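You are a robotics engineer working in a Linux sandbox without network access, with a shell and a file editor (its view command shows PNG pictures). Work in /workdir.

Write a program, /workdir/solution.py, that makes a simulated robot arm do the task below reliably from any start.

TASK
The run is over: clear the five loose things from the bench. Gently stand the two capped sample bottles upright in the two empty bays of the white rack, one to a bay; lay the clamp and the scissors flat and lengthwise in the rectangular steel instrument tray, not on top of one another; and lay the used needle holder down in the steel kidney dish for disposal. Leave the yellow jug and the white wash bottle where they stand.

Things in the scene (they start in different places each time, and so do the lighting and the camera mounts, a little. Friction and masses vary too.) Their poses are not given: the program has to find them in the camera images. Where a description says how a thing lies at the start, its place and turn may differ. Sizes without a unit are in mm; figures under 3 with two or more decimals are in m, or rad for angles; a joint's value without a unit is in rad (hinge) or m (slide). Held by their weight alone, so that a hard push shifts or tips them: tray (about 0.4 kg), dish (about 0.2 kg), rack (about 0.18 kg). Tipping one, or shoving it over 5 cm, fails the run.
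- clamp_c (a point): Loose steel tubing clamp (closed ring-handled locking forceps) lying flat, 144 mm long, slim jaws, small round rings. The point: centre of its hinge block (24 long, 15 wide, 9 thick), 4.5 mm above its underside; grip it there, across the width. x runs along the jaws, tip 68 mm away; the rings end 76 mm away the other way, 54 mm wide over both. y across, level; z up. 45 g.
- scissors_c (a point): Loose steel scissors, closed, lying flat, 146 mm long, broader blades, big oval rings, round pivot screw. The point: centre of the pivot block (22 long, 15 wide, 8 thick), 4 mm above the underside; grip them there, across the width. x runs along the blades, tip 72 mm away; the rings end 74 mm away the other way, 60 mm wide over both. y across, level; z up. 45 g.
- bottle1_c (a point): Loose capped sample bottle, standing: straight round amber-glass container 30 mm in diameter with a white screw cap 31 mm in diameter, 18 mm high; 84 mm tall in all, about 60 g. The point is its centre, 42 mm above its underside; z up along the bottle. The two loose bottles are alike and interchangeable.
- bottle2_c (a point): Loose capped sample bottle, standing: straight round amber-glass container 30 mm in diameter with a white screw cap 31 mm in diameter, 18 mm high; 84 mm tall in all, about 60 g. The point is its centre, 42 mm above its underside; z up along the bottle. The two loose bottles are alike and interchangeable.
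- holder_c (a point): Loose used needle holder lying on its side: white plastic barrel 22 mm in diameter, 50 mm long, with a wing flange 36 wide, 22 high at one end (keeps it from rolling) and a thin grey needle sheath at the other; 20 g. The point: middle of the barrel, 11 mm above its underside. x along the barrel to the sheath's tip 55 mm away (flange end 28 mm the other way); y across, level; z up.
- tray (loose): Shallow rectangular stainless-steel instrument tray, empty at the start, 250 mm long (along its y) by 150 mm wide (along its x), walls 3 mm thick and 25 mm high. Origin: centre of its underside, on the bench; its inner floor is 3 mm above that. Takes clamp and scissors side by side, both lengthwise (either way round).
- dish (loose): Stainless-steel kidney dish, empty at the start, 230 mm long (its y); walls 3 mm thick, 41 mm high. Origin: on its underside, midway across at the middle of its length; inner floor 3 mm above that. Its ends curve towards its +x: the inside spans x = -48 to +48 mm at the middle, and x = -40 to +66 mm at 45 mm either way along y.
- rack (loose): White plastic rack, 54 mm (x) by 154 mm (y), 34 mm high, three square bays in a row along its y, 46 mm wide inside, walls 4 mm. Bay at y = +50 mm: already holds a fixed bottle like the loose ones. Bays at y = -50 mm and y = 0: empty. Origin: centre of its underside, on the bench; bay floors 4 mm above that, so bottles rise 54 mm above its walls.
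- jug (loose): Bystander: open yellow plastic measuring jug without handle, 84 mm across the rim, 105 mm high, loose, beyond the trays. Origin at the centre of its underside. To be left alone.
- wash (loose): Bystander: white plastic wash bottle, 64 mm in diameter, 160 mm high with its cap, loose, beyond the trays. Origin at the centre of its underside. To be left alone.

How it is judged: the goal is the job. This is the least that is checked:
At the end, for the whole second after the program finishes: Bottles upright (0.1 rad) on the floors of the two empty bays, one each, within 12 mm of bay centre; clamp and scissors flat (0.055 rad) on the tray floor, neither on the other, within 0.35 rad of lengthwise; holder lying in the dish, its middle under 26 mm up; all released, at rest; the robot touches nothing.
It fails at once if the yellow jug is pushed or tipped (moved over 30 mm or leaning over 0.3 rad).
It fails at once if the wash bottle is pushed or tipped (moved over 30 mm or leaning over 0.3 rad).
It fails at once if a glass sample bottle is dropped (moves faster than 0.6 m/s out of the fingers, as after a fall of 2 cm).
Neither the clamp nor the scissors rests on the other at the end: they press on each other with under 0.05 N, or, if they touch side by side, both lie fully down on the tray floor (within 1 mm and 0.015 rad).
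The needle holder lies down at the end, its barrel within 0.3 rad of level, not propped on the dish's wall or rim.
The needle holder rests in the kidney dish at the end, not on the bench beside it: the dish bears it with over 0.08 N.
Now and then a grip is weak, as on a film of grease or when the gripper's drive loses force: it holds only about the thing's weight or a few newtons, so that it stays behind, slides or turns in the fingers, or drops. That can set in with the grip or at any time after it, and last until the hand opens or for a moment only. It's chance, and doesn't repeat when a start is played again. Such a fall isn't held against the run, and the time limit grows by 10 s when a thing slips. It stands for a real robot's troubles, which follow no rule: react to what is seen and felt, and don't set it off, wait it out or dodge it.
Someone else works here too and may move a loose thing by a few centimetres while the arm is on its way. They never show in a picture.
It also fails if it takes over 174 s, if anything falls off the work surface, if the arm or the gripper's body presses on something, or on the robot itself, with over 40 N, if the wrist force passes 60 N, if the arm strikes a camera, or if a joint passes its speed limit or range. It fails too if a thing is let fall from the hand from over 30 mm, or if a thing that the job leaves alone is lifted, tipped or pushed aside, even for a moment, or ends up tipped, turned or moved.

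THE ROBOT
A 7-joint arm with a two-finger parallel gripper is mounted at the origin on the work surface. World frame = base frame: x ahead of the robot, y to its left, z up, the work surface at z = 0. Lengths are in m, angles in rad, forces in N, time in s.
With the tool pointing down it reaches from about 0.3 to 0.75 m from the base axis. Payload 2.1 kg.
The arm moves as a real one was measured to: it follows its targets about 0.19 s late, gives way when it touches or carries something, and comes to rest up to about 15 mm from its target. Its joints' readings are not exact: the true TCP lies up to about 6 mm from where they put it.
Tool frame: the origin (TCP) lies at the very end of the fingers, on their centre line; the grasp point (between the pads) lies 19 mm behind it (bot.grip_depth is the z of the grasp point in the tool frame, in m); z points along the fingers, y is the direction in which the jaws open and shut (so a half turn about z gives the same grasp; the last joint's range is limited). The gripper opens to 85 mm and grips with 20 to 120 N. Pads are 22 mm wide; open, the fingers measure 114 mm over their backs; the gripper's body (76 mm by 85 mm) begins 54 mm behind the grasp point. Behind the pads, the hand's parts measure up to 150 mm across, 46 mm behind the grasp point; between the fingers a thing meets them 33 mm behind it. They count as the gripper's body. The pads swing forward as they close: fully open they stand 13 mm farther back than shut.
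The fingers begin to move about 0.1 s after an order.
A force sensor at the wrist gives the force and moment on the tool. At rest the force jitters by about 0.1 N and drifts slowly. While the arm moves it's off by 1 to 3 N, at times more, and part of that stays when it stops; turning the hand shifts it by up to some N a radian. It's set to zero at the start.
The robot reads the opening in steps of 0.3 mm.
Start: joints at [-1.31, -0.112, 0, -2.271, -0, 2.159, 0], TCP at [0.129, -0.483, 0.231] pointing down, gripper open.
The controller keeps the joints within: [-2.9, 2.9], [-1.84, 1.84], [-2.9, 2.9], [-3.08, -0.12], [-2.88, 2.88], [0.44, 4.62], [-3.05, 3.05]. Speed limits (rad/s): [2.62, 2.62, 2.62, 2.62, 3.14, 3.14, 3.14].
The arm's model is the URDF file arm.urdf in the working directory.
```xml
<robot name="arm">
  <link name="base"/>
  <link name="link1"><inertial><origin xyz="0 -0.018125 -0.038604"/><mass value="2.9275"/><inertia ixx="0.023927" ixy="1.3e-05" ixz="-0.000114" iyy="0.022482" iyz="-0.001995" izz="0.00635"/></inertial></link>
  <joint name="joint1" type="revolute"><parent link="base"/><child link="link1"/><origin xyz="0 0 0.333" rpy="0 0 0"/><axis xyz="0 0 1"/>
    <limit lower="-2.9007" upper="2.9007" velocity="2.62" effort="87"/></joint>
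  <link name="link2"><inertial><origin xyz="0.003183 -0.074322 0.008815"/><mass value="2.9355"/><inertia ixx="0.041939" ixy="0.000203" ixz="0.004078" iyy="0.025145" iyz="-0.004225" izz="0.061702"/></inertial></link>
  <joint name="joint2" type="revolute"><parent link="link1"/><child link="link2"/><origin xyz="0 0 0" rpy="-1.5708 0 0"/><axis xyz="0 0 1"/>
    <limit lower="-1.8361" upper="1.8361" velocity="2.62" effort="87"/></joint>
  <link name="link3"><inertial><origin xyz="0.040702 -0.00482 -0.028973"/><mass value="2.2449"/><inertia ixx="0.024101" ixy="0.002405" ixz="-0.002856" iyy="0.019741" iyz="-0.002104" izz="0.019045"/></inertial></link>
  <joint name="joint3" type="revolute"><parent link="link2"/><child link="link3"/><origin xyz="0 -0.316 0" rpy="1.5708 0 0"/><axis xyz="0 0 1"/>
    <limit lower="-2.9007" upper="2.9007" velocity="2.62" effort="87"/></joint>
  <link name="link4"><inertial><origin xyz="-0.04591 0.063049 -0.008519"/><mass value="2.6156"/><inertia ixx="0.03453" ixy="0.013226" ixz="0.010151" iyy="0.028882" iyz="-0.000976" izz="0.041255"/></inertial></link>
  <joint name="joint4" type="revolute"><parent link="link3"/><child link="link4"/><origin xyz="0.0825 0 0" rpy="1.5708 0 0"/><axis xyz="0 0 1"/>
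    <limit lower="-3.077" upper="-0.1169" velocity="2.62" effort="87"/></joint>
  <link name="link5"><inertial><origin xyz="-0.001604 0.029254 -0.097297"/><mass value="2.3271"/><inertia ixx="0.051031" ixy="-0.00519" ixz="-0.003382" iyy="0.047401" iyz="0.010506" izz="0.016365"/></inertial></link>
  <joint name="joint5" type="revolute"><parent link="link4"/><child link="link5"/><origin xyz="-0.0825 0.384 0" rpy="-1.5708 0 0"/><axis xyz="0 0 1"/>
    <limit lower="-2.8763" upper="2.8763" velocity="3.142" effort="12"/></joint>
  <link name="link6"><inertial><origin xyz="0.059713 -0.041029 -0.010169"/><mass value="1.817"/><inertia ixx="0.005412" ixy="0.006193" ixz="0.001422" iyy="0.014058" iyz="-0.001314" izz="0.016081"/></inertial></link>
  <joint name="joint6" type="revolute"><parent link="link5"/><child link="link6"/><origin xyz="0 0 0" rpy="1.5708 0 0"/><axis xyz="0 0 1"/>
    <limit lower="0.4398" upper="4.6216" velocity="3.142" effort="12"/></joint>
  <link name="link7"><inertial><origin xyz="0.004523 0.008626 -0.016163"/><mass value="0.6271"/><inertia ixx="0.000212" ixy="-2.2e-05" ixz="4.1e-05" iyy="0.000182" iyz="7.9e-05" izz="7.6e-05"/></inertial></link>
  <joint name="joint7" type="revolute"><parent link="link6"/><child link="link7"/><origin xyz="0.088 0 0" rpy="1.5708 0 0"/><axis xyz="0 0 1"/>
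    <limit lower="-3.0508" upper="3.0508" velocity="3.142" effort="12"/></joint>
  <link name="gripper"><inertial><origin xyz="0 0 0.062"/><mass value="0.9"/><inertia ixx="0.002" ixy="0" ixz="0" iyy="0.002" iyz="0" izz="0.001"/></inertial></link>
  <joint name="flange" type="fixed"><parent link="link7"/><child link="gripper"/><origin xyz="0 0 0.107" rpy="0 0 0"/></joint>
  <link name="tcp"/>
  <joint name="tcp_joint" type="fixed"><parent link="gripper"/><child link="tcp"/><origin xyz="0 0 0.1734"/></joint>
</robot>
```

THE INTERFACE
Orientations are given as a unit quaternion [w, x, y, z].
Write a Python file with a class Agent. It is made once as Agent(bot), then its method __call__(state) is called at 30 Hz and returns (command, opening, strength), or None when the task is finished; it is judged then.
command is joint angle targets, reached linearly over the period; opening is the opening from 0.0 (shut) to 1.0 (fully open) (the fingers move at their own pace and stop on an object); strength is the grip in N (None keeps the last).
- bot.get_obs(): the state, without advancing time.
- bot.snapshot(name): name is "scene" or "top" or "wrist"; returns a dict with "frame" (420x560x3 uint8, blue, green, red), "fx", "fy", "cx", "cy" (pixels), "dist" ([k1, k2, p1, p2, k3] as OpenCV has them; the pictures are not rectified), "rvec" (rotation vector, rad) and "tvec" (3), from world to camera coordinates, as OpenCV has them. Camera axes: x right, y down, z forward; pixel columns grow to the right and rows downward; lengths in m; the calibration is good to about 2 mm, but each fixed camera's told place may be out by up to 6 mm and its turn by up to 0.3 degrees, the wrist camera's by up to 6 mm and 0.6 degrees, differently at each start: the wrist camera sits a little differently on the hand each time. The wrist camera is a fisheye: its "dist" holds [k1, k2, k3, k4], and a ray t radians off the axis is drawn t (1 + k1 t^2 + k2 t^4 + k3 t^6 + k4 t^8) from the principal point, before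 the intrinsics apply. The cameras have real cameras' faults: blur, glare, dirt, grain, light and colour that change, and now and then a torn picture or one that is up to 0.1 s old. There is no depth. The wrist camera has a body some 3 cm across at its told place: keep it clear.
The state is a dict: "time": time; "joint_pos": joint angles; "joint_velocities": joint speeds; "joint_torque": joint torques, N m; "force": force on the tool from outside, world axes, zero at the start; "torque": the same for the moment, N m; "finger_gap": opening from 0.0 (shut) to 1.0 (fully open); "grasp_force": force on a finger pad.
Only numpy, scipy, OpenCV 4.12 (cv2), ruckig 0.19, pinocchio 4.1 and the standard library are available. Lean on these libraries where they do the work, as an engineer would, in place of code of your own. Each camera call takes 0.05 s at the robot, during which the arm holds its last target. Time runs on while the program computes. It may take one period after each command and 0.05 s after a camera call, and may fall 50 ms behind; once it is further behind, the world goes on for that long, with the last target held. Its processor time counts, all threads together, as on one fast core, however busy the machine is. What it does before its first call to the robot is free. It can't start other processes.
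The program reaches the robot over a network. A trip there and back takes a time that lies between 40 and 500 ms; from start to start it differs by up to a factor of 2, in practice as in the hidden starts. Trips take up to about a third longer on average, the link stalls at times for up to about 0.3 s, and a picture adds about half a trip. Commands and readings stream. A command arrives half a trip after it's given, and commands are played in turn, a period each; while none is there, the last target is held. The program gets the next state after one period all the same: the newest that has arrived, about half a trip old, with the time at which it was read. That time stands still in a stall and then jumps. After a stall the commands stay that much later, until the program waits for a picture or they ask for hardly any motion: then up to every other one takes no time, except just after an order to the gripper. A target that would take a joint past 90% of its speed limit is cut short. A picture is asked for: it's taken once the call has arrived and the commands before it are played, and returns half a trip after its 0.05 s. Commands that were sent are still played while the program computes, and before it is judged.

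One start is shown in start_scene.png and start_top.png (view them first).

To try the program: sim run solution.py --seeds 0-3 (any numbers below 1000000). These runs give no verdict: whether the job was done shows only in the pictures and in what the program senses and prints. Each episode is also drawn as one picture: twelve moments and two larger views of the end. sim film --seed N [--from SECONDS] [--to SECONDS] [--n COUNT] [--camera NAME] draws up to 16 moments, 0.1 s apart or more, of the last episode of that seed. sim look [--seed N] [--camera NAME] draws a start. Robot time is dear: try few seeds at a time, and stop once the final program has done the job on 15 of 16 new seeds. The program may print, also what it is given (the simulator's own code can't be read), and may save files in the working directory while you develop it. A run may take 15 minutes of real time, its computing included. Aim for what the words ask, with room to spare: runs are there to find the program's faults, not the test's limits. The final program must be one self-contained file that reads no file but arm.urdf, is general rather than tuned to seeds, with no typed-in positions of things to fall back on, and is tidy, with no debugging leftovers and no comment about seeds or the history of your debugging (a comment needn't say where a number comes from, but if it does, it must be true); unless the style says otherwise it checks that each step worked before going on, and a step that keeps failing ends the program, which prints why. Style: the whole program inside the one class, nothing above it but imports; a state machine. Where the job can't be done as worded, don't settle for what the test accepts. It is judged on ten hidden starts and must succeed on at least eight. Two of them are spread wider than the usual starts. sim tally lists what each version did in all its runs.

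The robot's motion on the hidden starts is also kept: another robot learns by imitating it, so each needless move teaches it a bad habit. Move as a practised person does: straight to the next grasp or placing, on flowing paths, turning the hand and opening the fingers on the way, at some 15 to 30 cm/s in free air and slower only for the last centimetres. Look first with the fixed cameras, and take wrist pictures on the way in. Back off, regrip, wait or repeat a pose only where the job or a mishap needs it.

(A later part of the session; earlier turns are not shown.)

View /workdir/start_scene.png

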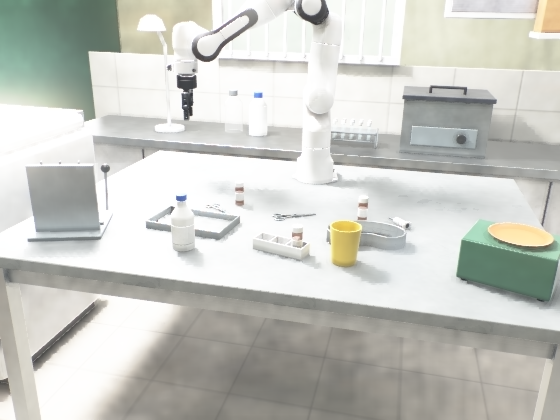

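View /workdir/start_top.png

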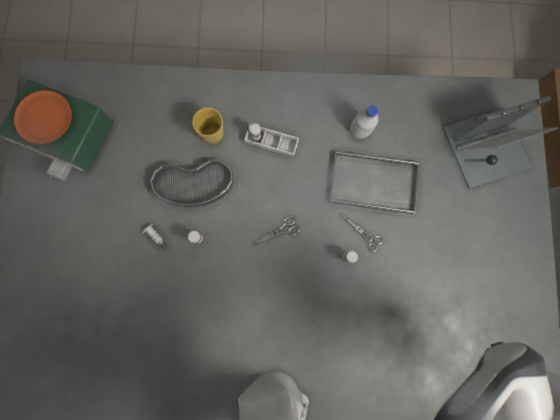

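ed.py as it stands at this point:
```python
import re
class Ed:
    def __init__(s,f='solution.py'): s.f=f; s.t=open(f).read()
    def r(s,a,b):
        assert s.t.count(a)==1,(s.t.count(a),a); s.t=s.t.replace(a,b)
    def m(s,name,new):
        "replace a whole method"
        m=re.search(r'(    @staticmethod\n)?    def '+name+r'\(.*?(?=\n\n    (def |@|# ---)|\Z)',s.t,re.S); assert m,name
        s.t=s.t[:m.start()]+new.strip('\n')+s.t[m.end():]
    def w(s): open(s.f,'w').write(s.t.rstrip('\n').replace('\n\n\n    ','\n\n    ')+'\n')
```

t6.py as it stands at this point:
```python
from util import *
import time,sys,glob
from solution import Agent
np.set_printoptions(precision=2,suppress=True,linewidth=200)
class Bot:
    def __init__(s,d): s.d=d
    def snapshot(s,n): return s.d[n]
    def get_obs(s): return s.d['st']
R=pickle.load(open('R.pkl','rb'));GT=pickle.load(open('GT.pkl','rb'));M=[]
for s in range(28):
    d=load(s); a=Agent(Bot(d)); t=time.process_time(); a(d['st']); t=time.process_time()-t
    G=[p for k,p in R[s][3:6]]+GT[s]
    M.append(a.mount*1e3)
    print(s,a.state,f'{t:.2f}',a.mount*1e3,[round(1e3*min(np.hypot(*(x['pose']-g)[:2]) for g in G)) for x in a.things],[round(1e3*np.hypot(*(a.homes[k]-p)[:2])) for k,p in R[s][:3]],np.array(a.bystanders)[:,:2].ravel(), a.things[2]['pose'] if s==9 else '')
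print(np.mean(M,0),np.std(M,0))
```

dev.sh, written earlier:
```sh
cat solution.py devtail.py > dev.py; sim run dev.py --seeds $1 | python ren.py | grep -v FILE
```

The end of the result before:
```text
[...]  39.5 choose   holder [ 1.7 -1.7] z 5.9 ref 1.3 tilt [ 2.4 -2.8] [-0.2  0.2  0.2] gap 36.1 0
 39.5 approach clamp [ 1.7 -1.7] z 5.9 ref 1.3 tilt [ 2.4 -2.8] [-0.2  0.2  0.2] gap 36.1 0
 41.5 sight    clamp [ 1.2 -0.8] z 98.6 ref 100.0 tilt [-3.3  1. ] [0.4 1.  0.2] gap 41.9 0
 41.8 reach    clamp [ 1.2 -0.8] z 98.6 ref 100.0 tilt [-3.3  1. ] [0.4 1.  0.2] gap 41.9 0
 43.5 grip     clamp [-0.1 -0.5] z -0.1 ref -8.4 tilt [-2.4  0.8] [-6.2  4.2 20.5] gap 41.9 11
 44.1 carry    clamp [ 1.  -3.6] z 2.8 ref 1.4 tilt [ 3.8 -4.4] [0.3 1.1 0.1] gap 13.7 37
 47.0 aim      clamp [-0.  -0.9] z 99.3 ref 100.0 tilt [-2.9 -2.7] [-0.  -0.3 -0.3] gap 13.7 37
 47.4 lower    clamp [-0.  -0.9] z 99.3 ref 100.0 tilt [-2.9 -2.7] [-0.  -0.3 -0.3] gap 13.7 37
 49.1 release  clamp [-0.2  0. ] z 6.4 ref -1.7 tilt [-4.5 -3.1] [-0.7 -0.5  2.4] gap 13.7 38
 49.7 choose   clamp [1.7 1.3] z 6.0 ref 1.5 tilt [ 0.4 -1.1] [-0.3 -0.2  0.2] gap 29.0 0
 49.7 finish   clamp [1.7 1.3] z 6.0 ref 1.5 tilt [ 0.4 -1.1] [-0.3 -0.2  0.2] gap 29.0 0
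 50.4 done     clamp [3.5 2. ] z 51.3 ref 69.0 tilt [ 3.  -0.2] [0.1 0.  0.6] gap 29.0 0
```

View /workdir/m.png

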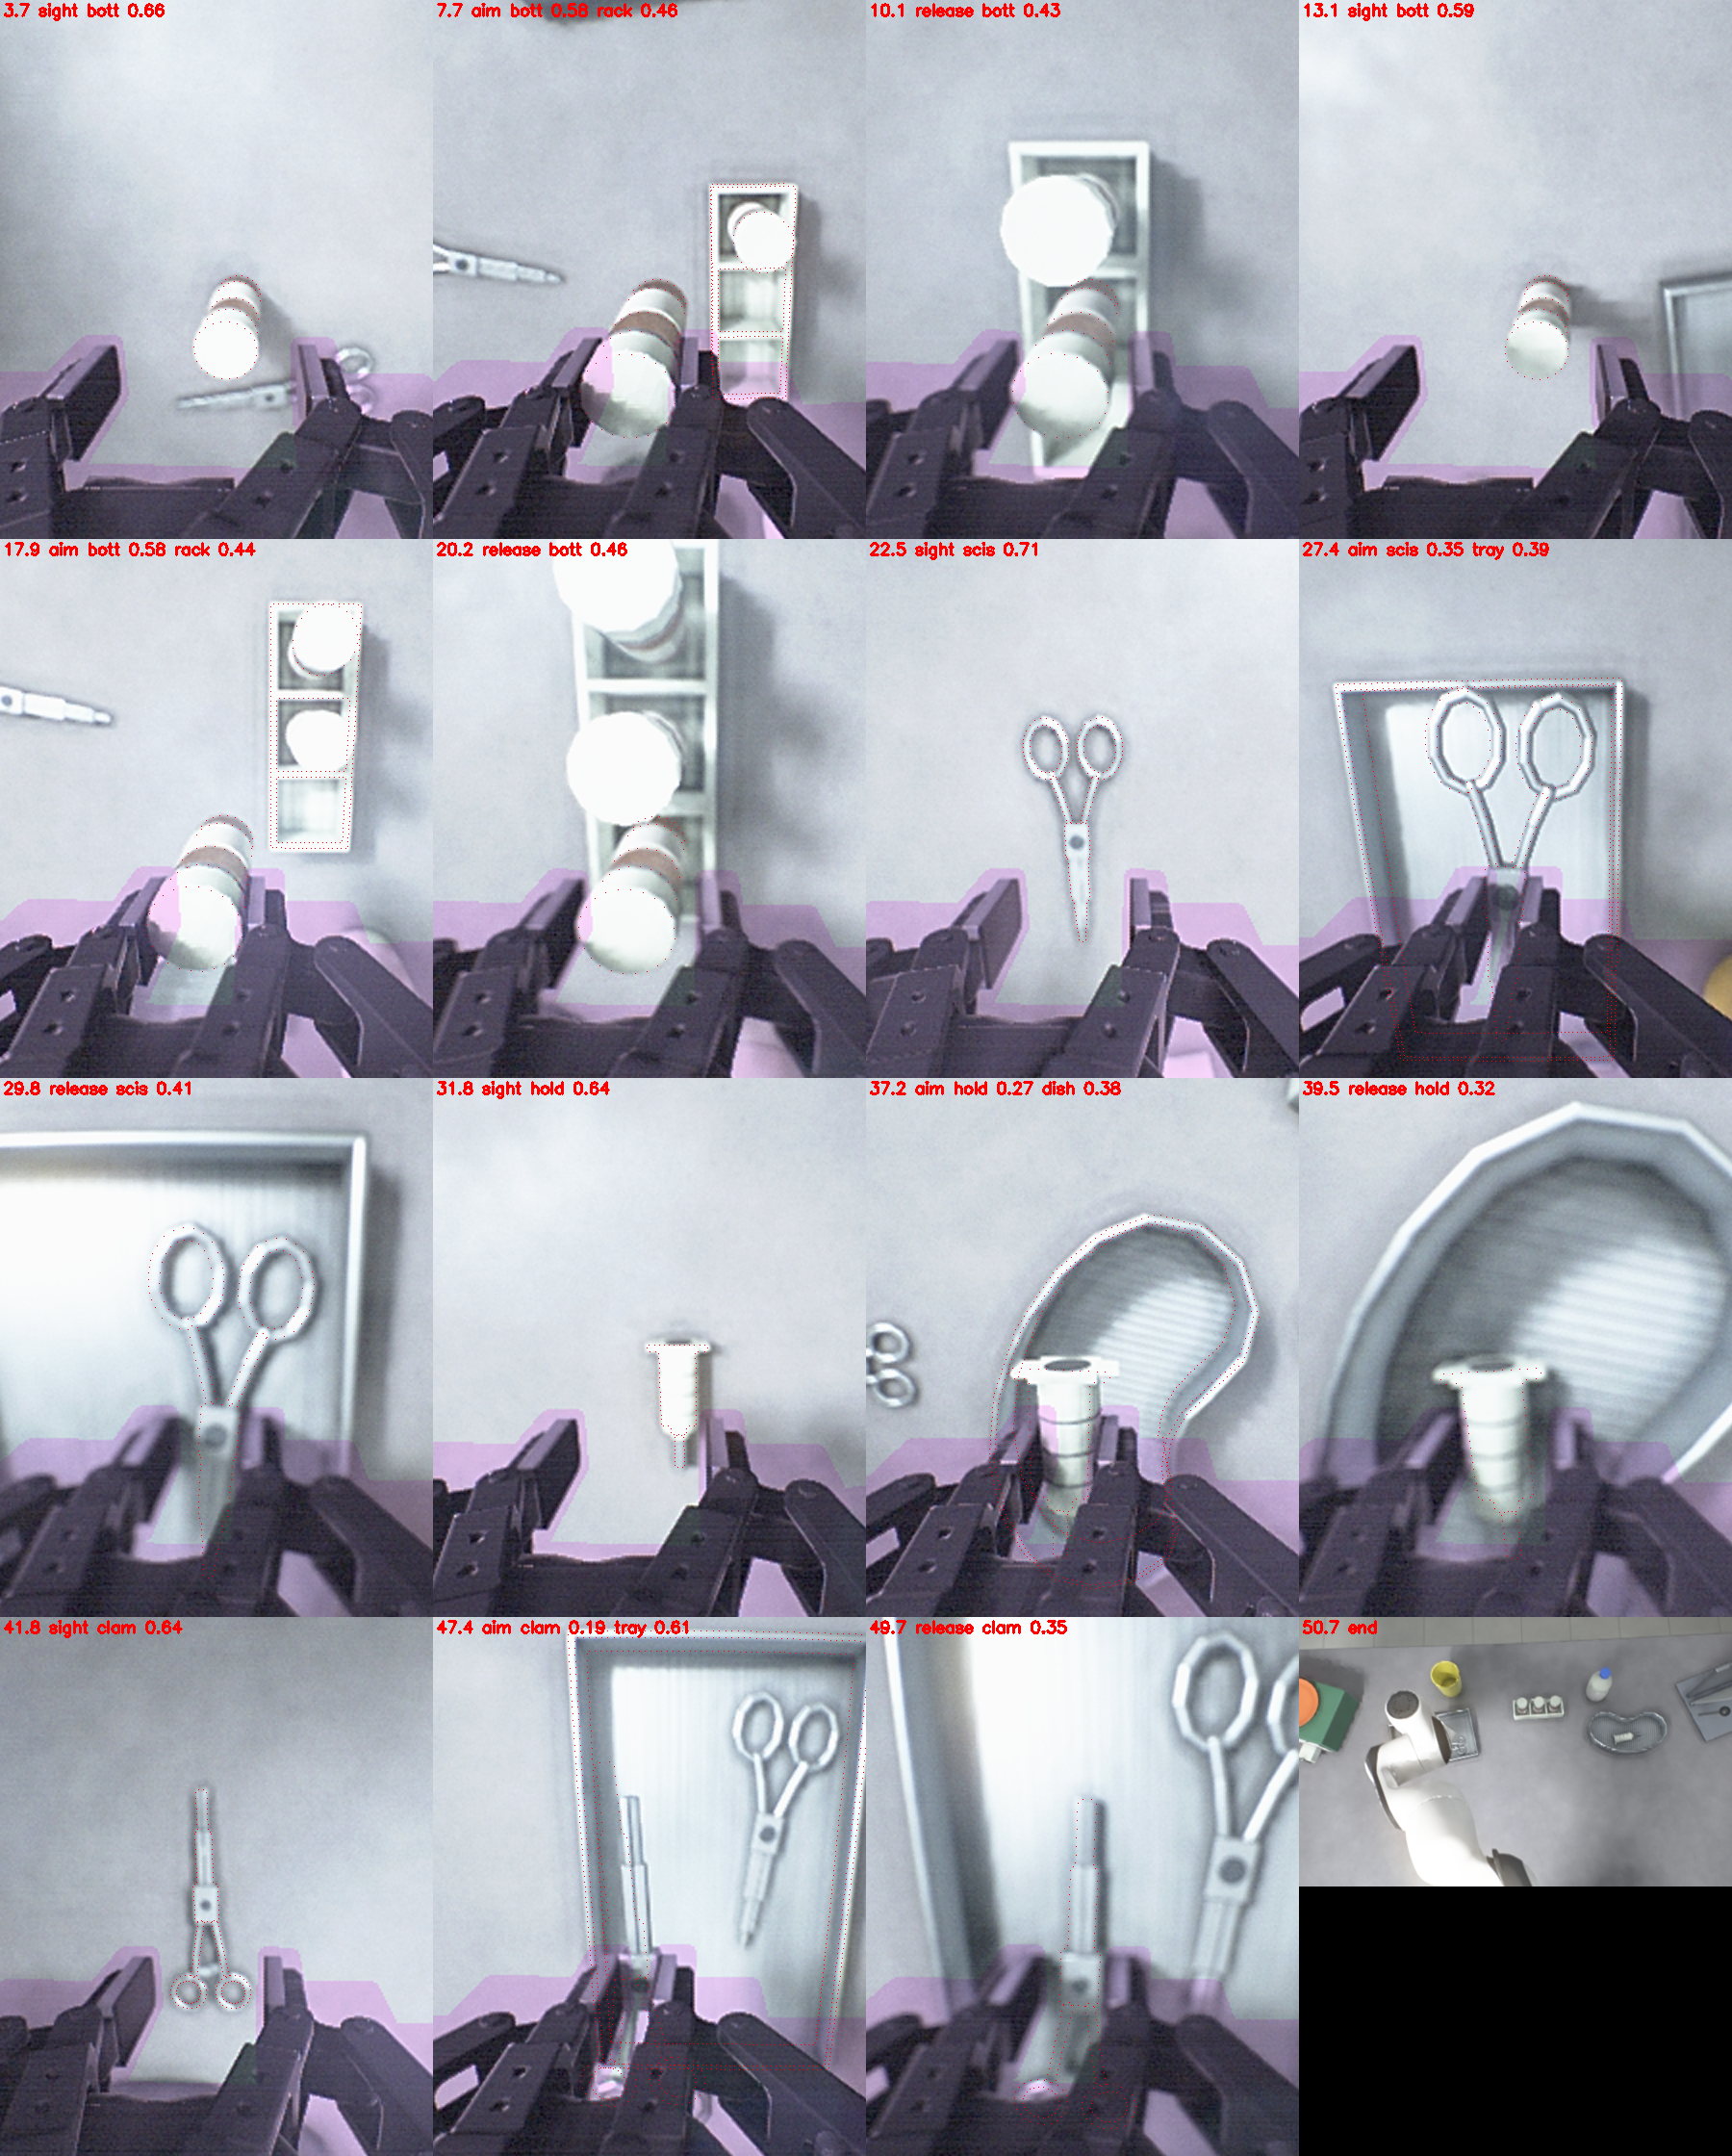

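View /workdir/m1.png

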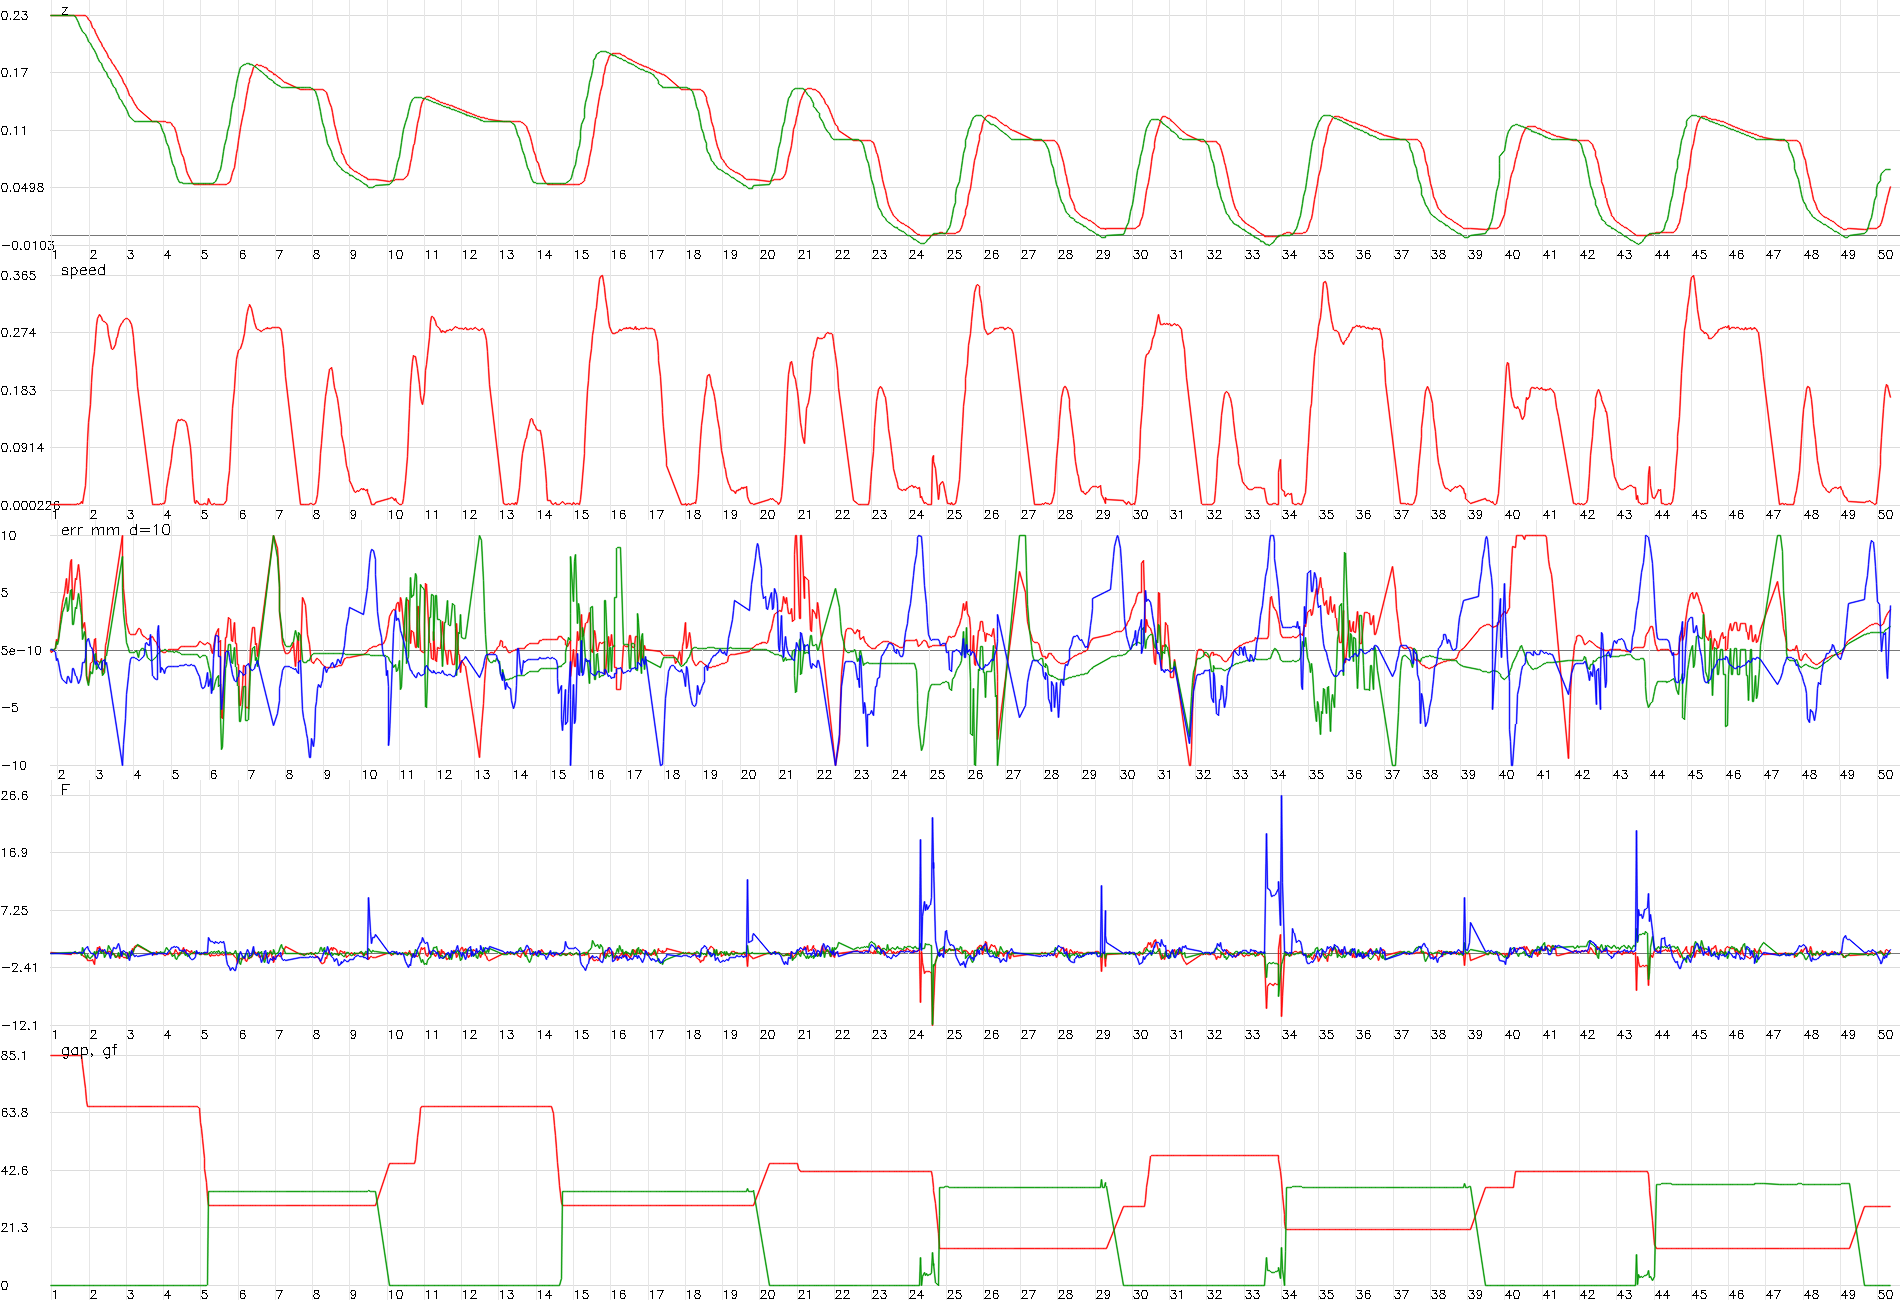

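```bash
cd /workdir; python - <<'E'
from ed import Ed
e=Ed()
e.m('state_reach','''
    def state_reach(self):
        """Come down round the thing; for a lying one, until the fingertips touch what it lies on."""
        lying, swing = self.spec("grasp") == 0, self.swing(self.spec("opening"))
        goal = self.bench_z + (-swing if lying else self.spec("grasp"))
        touch = yield from self.descend(self.target, self.spec("top") + 0.015, goal, feel=lying)
        if touch is not None and touch > goal + 0.0075:
            return self.setback("the fingers landed on something", "approach")
        if lying and touch is not None:
            self.bench_z = touch + swing
            self.move_z(self.bench_z + 0.001)     # just clear, so that the closing pads do not scrape
            while self.height["time_left"] > 0.15 or self.hand_z() < touch:
                yield
        return "grip"
''')
e.r('''    def tool_frame(self''','''    @staticmethod
    def swing(opening):
        """How far the pads stand back from the TCP at an opening."""
        return 0.0572 - np.sqrt(0.0572 ** 2 - (opening / 2 - 0.005) ** 2)

    def tool_frame(self''')
e.r("tip = np.sqrt(0.0572 ** 2 - (half - 0.005) ** 2) - 0.061      # the pads swing back as they open","tip = -0.004 - self.swing(self.gap())")
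e.w()
E
export OMP_NUM_THREADS=1 OPENBLAS_NUM_THREADS=1; python t6.py | cut -c1-90 | awk '{print}' | grep -E '[0-9]{2,3}[],]' | grep -E ', [0-9]{2,}|\[[0-9]{2,},' ; bash dev.sh 2-9
```

```text
3 approach 0.85 [-0.52  0.8   1.62  4.52] [0, 0, 0, 3, 190] [1, 0, 1] [ 0.81  0.25  0.77 -
9 approach 0.83 [-3.    0.52  0.24 -4.48] [0, 0, 252, 1, 0] [0, 1, 0] [ 0.75  0.21  0.74 -
10 approach 0.87 [ 3.18 -1.68 -4.16 -0.16] [0, 0, 1, 0, 1] [14, 0, 0] [ 0.74 -0.24  0.73  
22 approach 0.88 [-1.1  -0.4  -3.28  2.92] [0, 0, 1, 0, 0] [0, 0, 11] [ 0.73  0.23  0.79 -
26 approach 1.05 [  0.3   -3.92  -0.54 -10.8 ] [0, 0, 0, 0, 2] [0, 12, 0] [ 0.77  0.2   0.
seed 2: ran (50.36 s, 0.92 s of it while the program computed)
  peaks (forces smoothed over 0.04 s; joint_speed as a share of its limit): {'wrist_N': 12.92, 'joint_speed': 0.47}; upsets: ['clamp was moved 19 mm at 3.9 s']
  printed:
    load bottle 0.72 0.0 [-1.1000e+00 -2.0000e-01 -3.1416e+03] [-3.0000e-01  0.0000e+00  3.1416e+03]
    load bottle 0.81 0.0 [-2.5000e+00 -4.0000e-01 -3.1416e+03] [-9.0000e-01  0.0000e+00  3.1416e+03]
    load clamp 0.3 0.0 [ -2.2  -5.2 -88.5] [-0.1  0.   0. ]
    load holder 0.17 0.0 [ 3.6 -4.1 69.1] [0.7 0.  0. ]
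    load scissors 0.2 0.0 [  -19.1    -9.6 -3110.6] [-6.0000e-01  0.0000e+00 -3.1416e+03]
    47.8 s: all five things are put away.
seed 3: ran (27.3 s, 0.8 s of it while the program computed)
  peaks (forces smoothed over 0.04 s; joint_speed as a share of its limit): {'wrist_N': 34.36, 'joint_speed': 0.28}
  printed:
    load bottle 0.67 0.0 [-0.6 -0.4  0. ] [-0.2  0.   0. ]
    8.1 s, bottle: it met something 84 mm above the floor
    load bottle 0.65 0.008 [ 2.  -2.2  0. ] [-0.6  0.   0. ]
    10.8 s, bottle: it met something 83 mm above the floor
    load bottle 0.62 0.0 [-0.8 -1.1  0. ] [2. 0. 0.]
    13.5 s, bottle: it met something 83 mm above the floor
    load bottle 0.62 0.0 [-0.4 -1.2  0. ] [-0.8  0.   0. ]
    16.3 s, bottle: it met something 83 mm above the floor
    load bottle 0.64 0.0 [-0.5 -1.6  0. ] [-0.4  0.   0. ]
    19.0 s, bottle: it met something 82 mm above the floor
    load bottle 0.67 0.0 [-0.5 -1.6  0. ] [-0.5  0.   0. ]
    21.7 s, bottle: it met something 82 mm above the floor
    load bottle 0.66 0.0 [-0.5 -1.6  0. ] [-0.5  0.   0. ]
    24.4 s, bottle: it met something 82 mm above the floor
    Giving up: the bottle keeps failing.
seed 4: ran (53.03 s, 0.86 s of it while the program computed)
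  peaks (forces smoothed over 0.04 s; joint_speed as a share of its limit): {'wrist_N': 34.36, 'joint_speed': 0.48}
  printed:
    load bottle 0.52 0.0 [-1.5000e+00 -0.0000e+00 -3.1416e+03] [-3.0000e-01  0.0000e+00  3.1416e+03]
    8.5 s, bottle: it met something 84 mm above the floor
    load bottle 0.55 0.0 [-1.4000e+00 -1.2000e+00 -3.1416e+03] [-1.5000e+00  0.0000e+00  3.1416e+03]
    load bottle 0.6 0.0 [-1.3000e+00 -4.0000e-01 -3.1416e+03] [-9.0000e-01  0.0000e+00  3.1416e+03]
    load clamp 0.42 0.0 [-2.8 -1.5  4.4] [0.4 0.  0. ]
    load scissors 0.25 0.0 [ -2.   -2.4 -11.1] [-0.8  0.   0. ]
    load holder 0.17 0.0 [ 1.4000e+00  3.3000e+00 -3.0253e+03] [   -0.      0.  -3141.6]
    50.4 s: all five things are put away.
seed 5: ran (53.3 s, 0.89 s of it while the program computed)
  peaks (forces smoothed over 0.04 s; joint_speed as a share of its limit): {'wrist_N': 11.12, 'joint_speed': 0.42}
  printed:
    load bottle 0.52 0.0 [-3.0000e-01 -5.0000e-01 -3.1416e+03] [   0.     0.  3141.6]
    load bottle 0.66 0.0 [-1.3000e+00 -5.0000e-01 -3.1416e+03] [-6.0000e-01  0.0000e+00  3.1416e+03]
    load scissors 0.17 0.0 [  -18.7    -7.8 -3088.5] [-6.0000e-01  0.0000e+00 -3.1416e+03]
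    load holder 0.28 0.0 [  0.1  -5.6 -69.1] [-0.1  0.   0. ]
    load clamp 0.27 0.0 [  0.9  -6.7 -31. ] [-0.4  0.   0. ]
    50.4 s: all five things are put away.
seed 6: ran (34.03 s, 0.76 s of it while the program computed)
  peaks (forces smoothed over 0.04 s; joint_speed as a share of its limit): {'wrist_N': 12.38, 'joint_speed': 0.53}
  printed:
    load bottle 0.43 0.0 [-1.  -0.7  0. ] [-0.4  0.   0. ]
    load bottle 0.47 0.0 [-1.8 -0.2  0. ] [-0.9  0.   0. ]
    load scissors 0.12 0.0 [ 3.2000e+00  1.5000e+00 -3.0995e+03] [ 5.0000e-01  0.0000e+00 -3.1416e+03]
    Traceback (most recent call last):
      File "/workdir/dev.py", line 978, in __call__
        try: r=super().__call__(st)
               ~~~~~~~~~~~~~~~~^^^^
      File "/workdir/dev.py", line 88, in __call__
        return self.command(), self.opening / self.JAW, self.strength
               ~~~~~~~~~~~~^^
      File "/workdir/dev.py", line 435, in command
        axes["arrived"] = axes["planner"].update(axes["goal"], axes["step"]) == ruckig.Result.Finished
                          ~~~~~~~~~~~~~~~~~~~~~~^^^^^^^^^^^^^^^^^^^^^^^^^^^^
    ruckig.RuckigError: 
    [ruckig] error in step 2 in dof: 2 for t sync: 0.000000 input: 
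    inp.synchronization = Synchronization.Phase
    inp.current_position = [0.5002242848078453, -0.0511411409388212, 1.087182683457013]
    inp.current_velocity = [6.245004513516506e-17, -3.469446951953614e-18, 2.636779683484747e-16]
    inp.current_acceleration = [0, 0, 0]
    inp.target_position = [0.5002242848078453, -0.0511411409388212, 1.087182683457013]
    inp.target_velocity = [0, 0, 0]
    inp.target_acceleration = [0, 0, 0]
    inp.max_velocity = [0.08400000000000001, 0.08400000000000001, 1.5]
    inp.max_acceleration = [0.24, 0.24, 4]
    inp.max_jerk = [1.5, 1.5, 25]
    inp.max_position = [inf, inf, inf]
    inp.min_position = [-inf, -inf, -inf]
    
    
seed 7: ran (51.22 s, 0.8 s of it while the program computed)
  peaks (forces smoothed over 0.04 s; joint_speed as a share of its limit): {'wrist_N': 10.09, 'joint_speed': 0.4}
  printed:
    load bottle 0.56 0.0 [-1.0000e+00 -6.0000e-01 -3.1416e+03] [1.0000e-01 0.0000e+00 3.1416e+03]
    load bottle 0.58 0.0 [-2.2000e+00 -6.0000e-01 -3.1416e+03] [-1.1000e+00  0.0000e+00  3.1416e+03]
    load scissors 0.27 0.0 [-1.1 -3.  -8.9] [-1.  0.  0.]
    load holder 0.34 0.0 [  2.9  -4.9 -50.9] [0.8 0.  0. ]
    load clamp 0.36 0.0 [  0.4  -3.  -13.3] [0.1 0.  0. ]
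    48.6 s: all five things are put away.
seed 8: ran (60.83 s, 0.82 s of it while the program computed)
  peaks (forces smoothed over 0.04 s; joint_speed as a share of its limit): {'wrist_N': 31.03, 'joint_speed': 0.51}; upsets: ['clamp was moved 16 mm at 3.3 s']
  printed:
    load bottle 0.56 0.0 [-7.0000e-01 -5.0000e-01 -3.1416e+03] [   0.     0.  3141.6]
    9.3 s, bottle: it met something 84 mm above the floor
    load bottle 0.54 0.0 [-5.0000e-01 -8.0000e-01 -3.1416e+03] [-7.0000e-01  0.0000e+00  3.1416e+03]
    12.6 s, bottle: it met something 30 mm above the floor
    load bottle 0.62 0.0 [-4.0000e-01 -8.0000e-01 -3.1416e+03] [-5.0000e-01  0.0000e+00  3.1416e+03]
    load bottle 0.54 0.0 [-1.2000e+00 -9.0000e-01 -3.1416e+03] [-5.0000e-01  0.0000e+00  3.1416e+03]
    23.5 s, bottle: it met something 30 mm above the floor
    load bottle 0.59 0.0 [-1.0000e+00 -1.2000e+00 -3.1416e+03] [-1.2000e+00  0.0000e+00  3.1416e+03]
    load holder 0.25 0.0 [ -0.2  -4.7 -83.6] [-0.2  0.   0. ]
    load clamp 0.25 0.0 [-4.2000e+00 -2.5000e+00 -3.1128e+03] [ 5.0000e-01  0.0000e+00 -3.1416e+03]
    load scissors 0.3 0.0 [ -2.6  -1.6 -31. ] [-0.9  0.   0. ]
    58.0 s: all five things are put away.
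seed 9: ran (52.78 s, 0.9 s of it while the program computed)
  peaks (forces smoothed over 0.04 s; joint_speed as a share of its limit): {'wrist_N': 11.46, 'joint_speed': 0.58}; upsets: ['clamp was moved 22 mm at 4.8 s']
  printed:
    load bottle 0.5 0.0 [-6.0000e-01 -5.0000e-01 -3.1416e+03] [-4.0000e-01  0.0000e+00  3.1416e+03]
    load bottle 0.59 0.0 [-1.1000e+00 -1.5000e+00 -3.1416e+03] [-3.0000e-01  0.0000e+00  3.1416e+03]
    load clamp 0.33 0.0 [-3.   0.3 24.3] [-0.4  0.   0. ]
    load holder 0.23 0.0 [ 1.0000e-01 -6.0000e+00  3.0471e+03] [-4.0000e-01  0.0000e+00 -3.1416e+03]
    load scissors 0.34 0.0 [-2.3  0.8 31. ] [-1.  0.  0.]
    50.0 s: all five things are put away.
seed 2 drawn, picture: /workdir/pics/film_43_2.png
seed 3 drawn, picture: /workdir/pics/film_43_3.png
seed 4 drawn, picture: /workdir/pics/film_43_4.png
seed 5 drawn, picture: /workdir/pics/film_43_5.png
seed 6 drawn, picture: /workdir/pics/film_43_6.png
seed 7 drawn, picture: /workdir/pics/film_43_7.png
seed 8 drawn, picture: /workdir/pics/film_43_8.png
seed 9 drawn, picture: /workdir/pics/film_43_9.png
8 run
```

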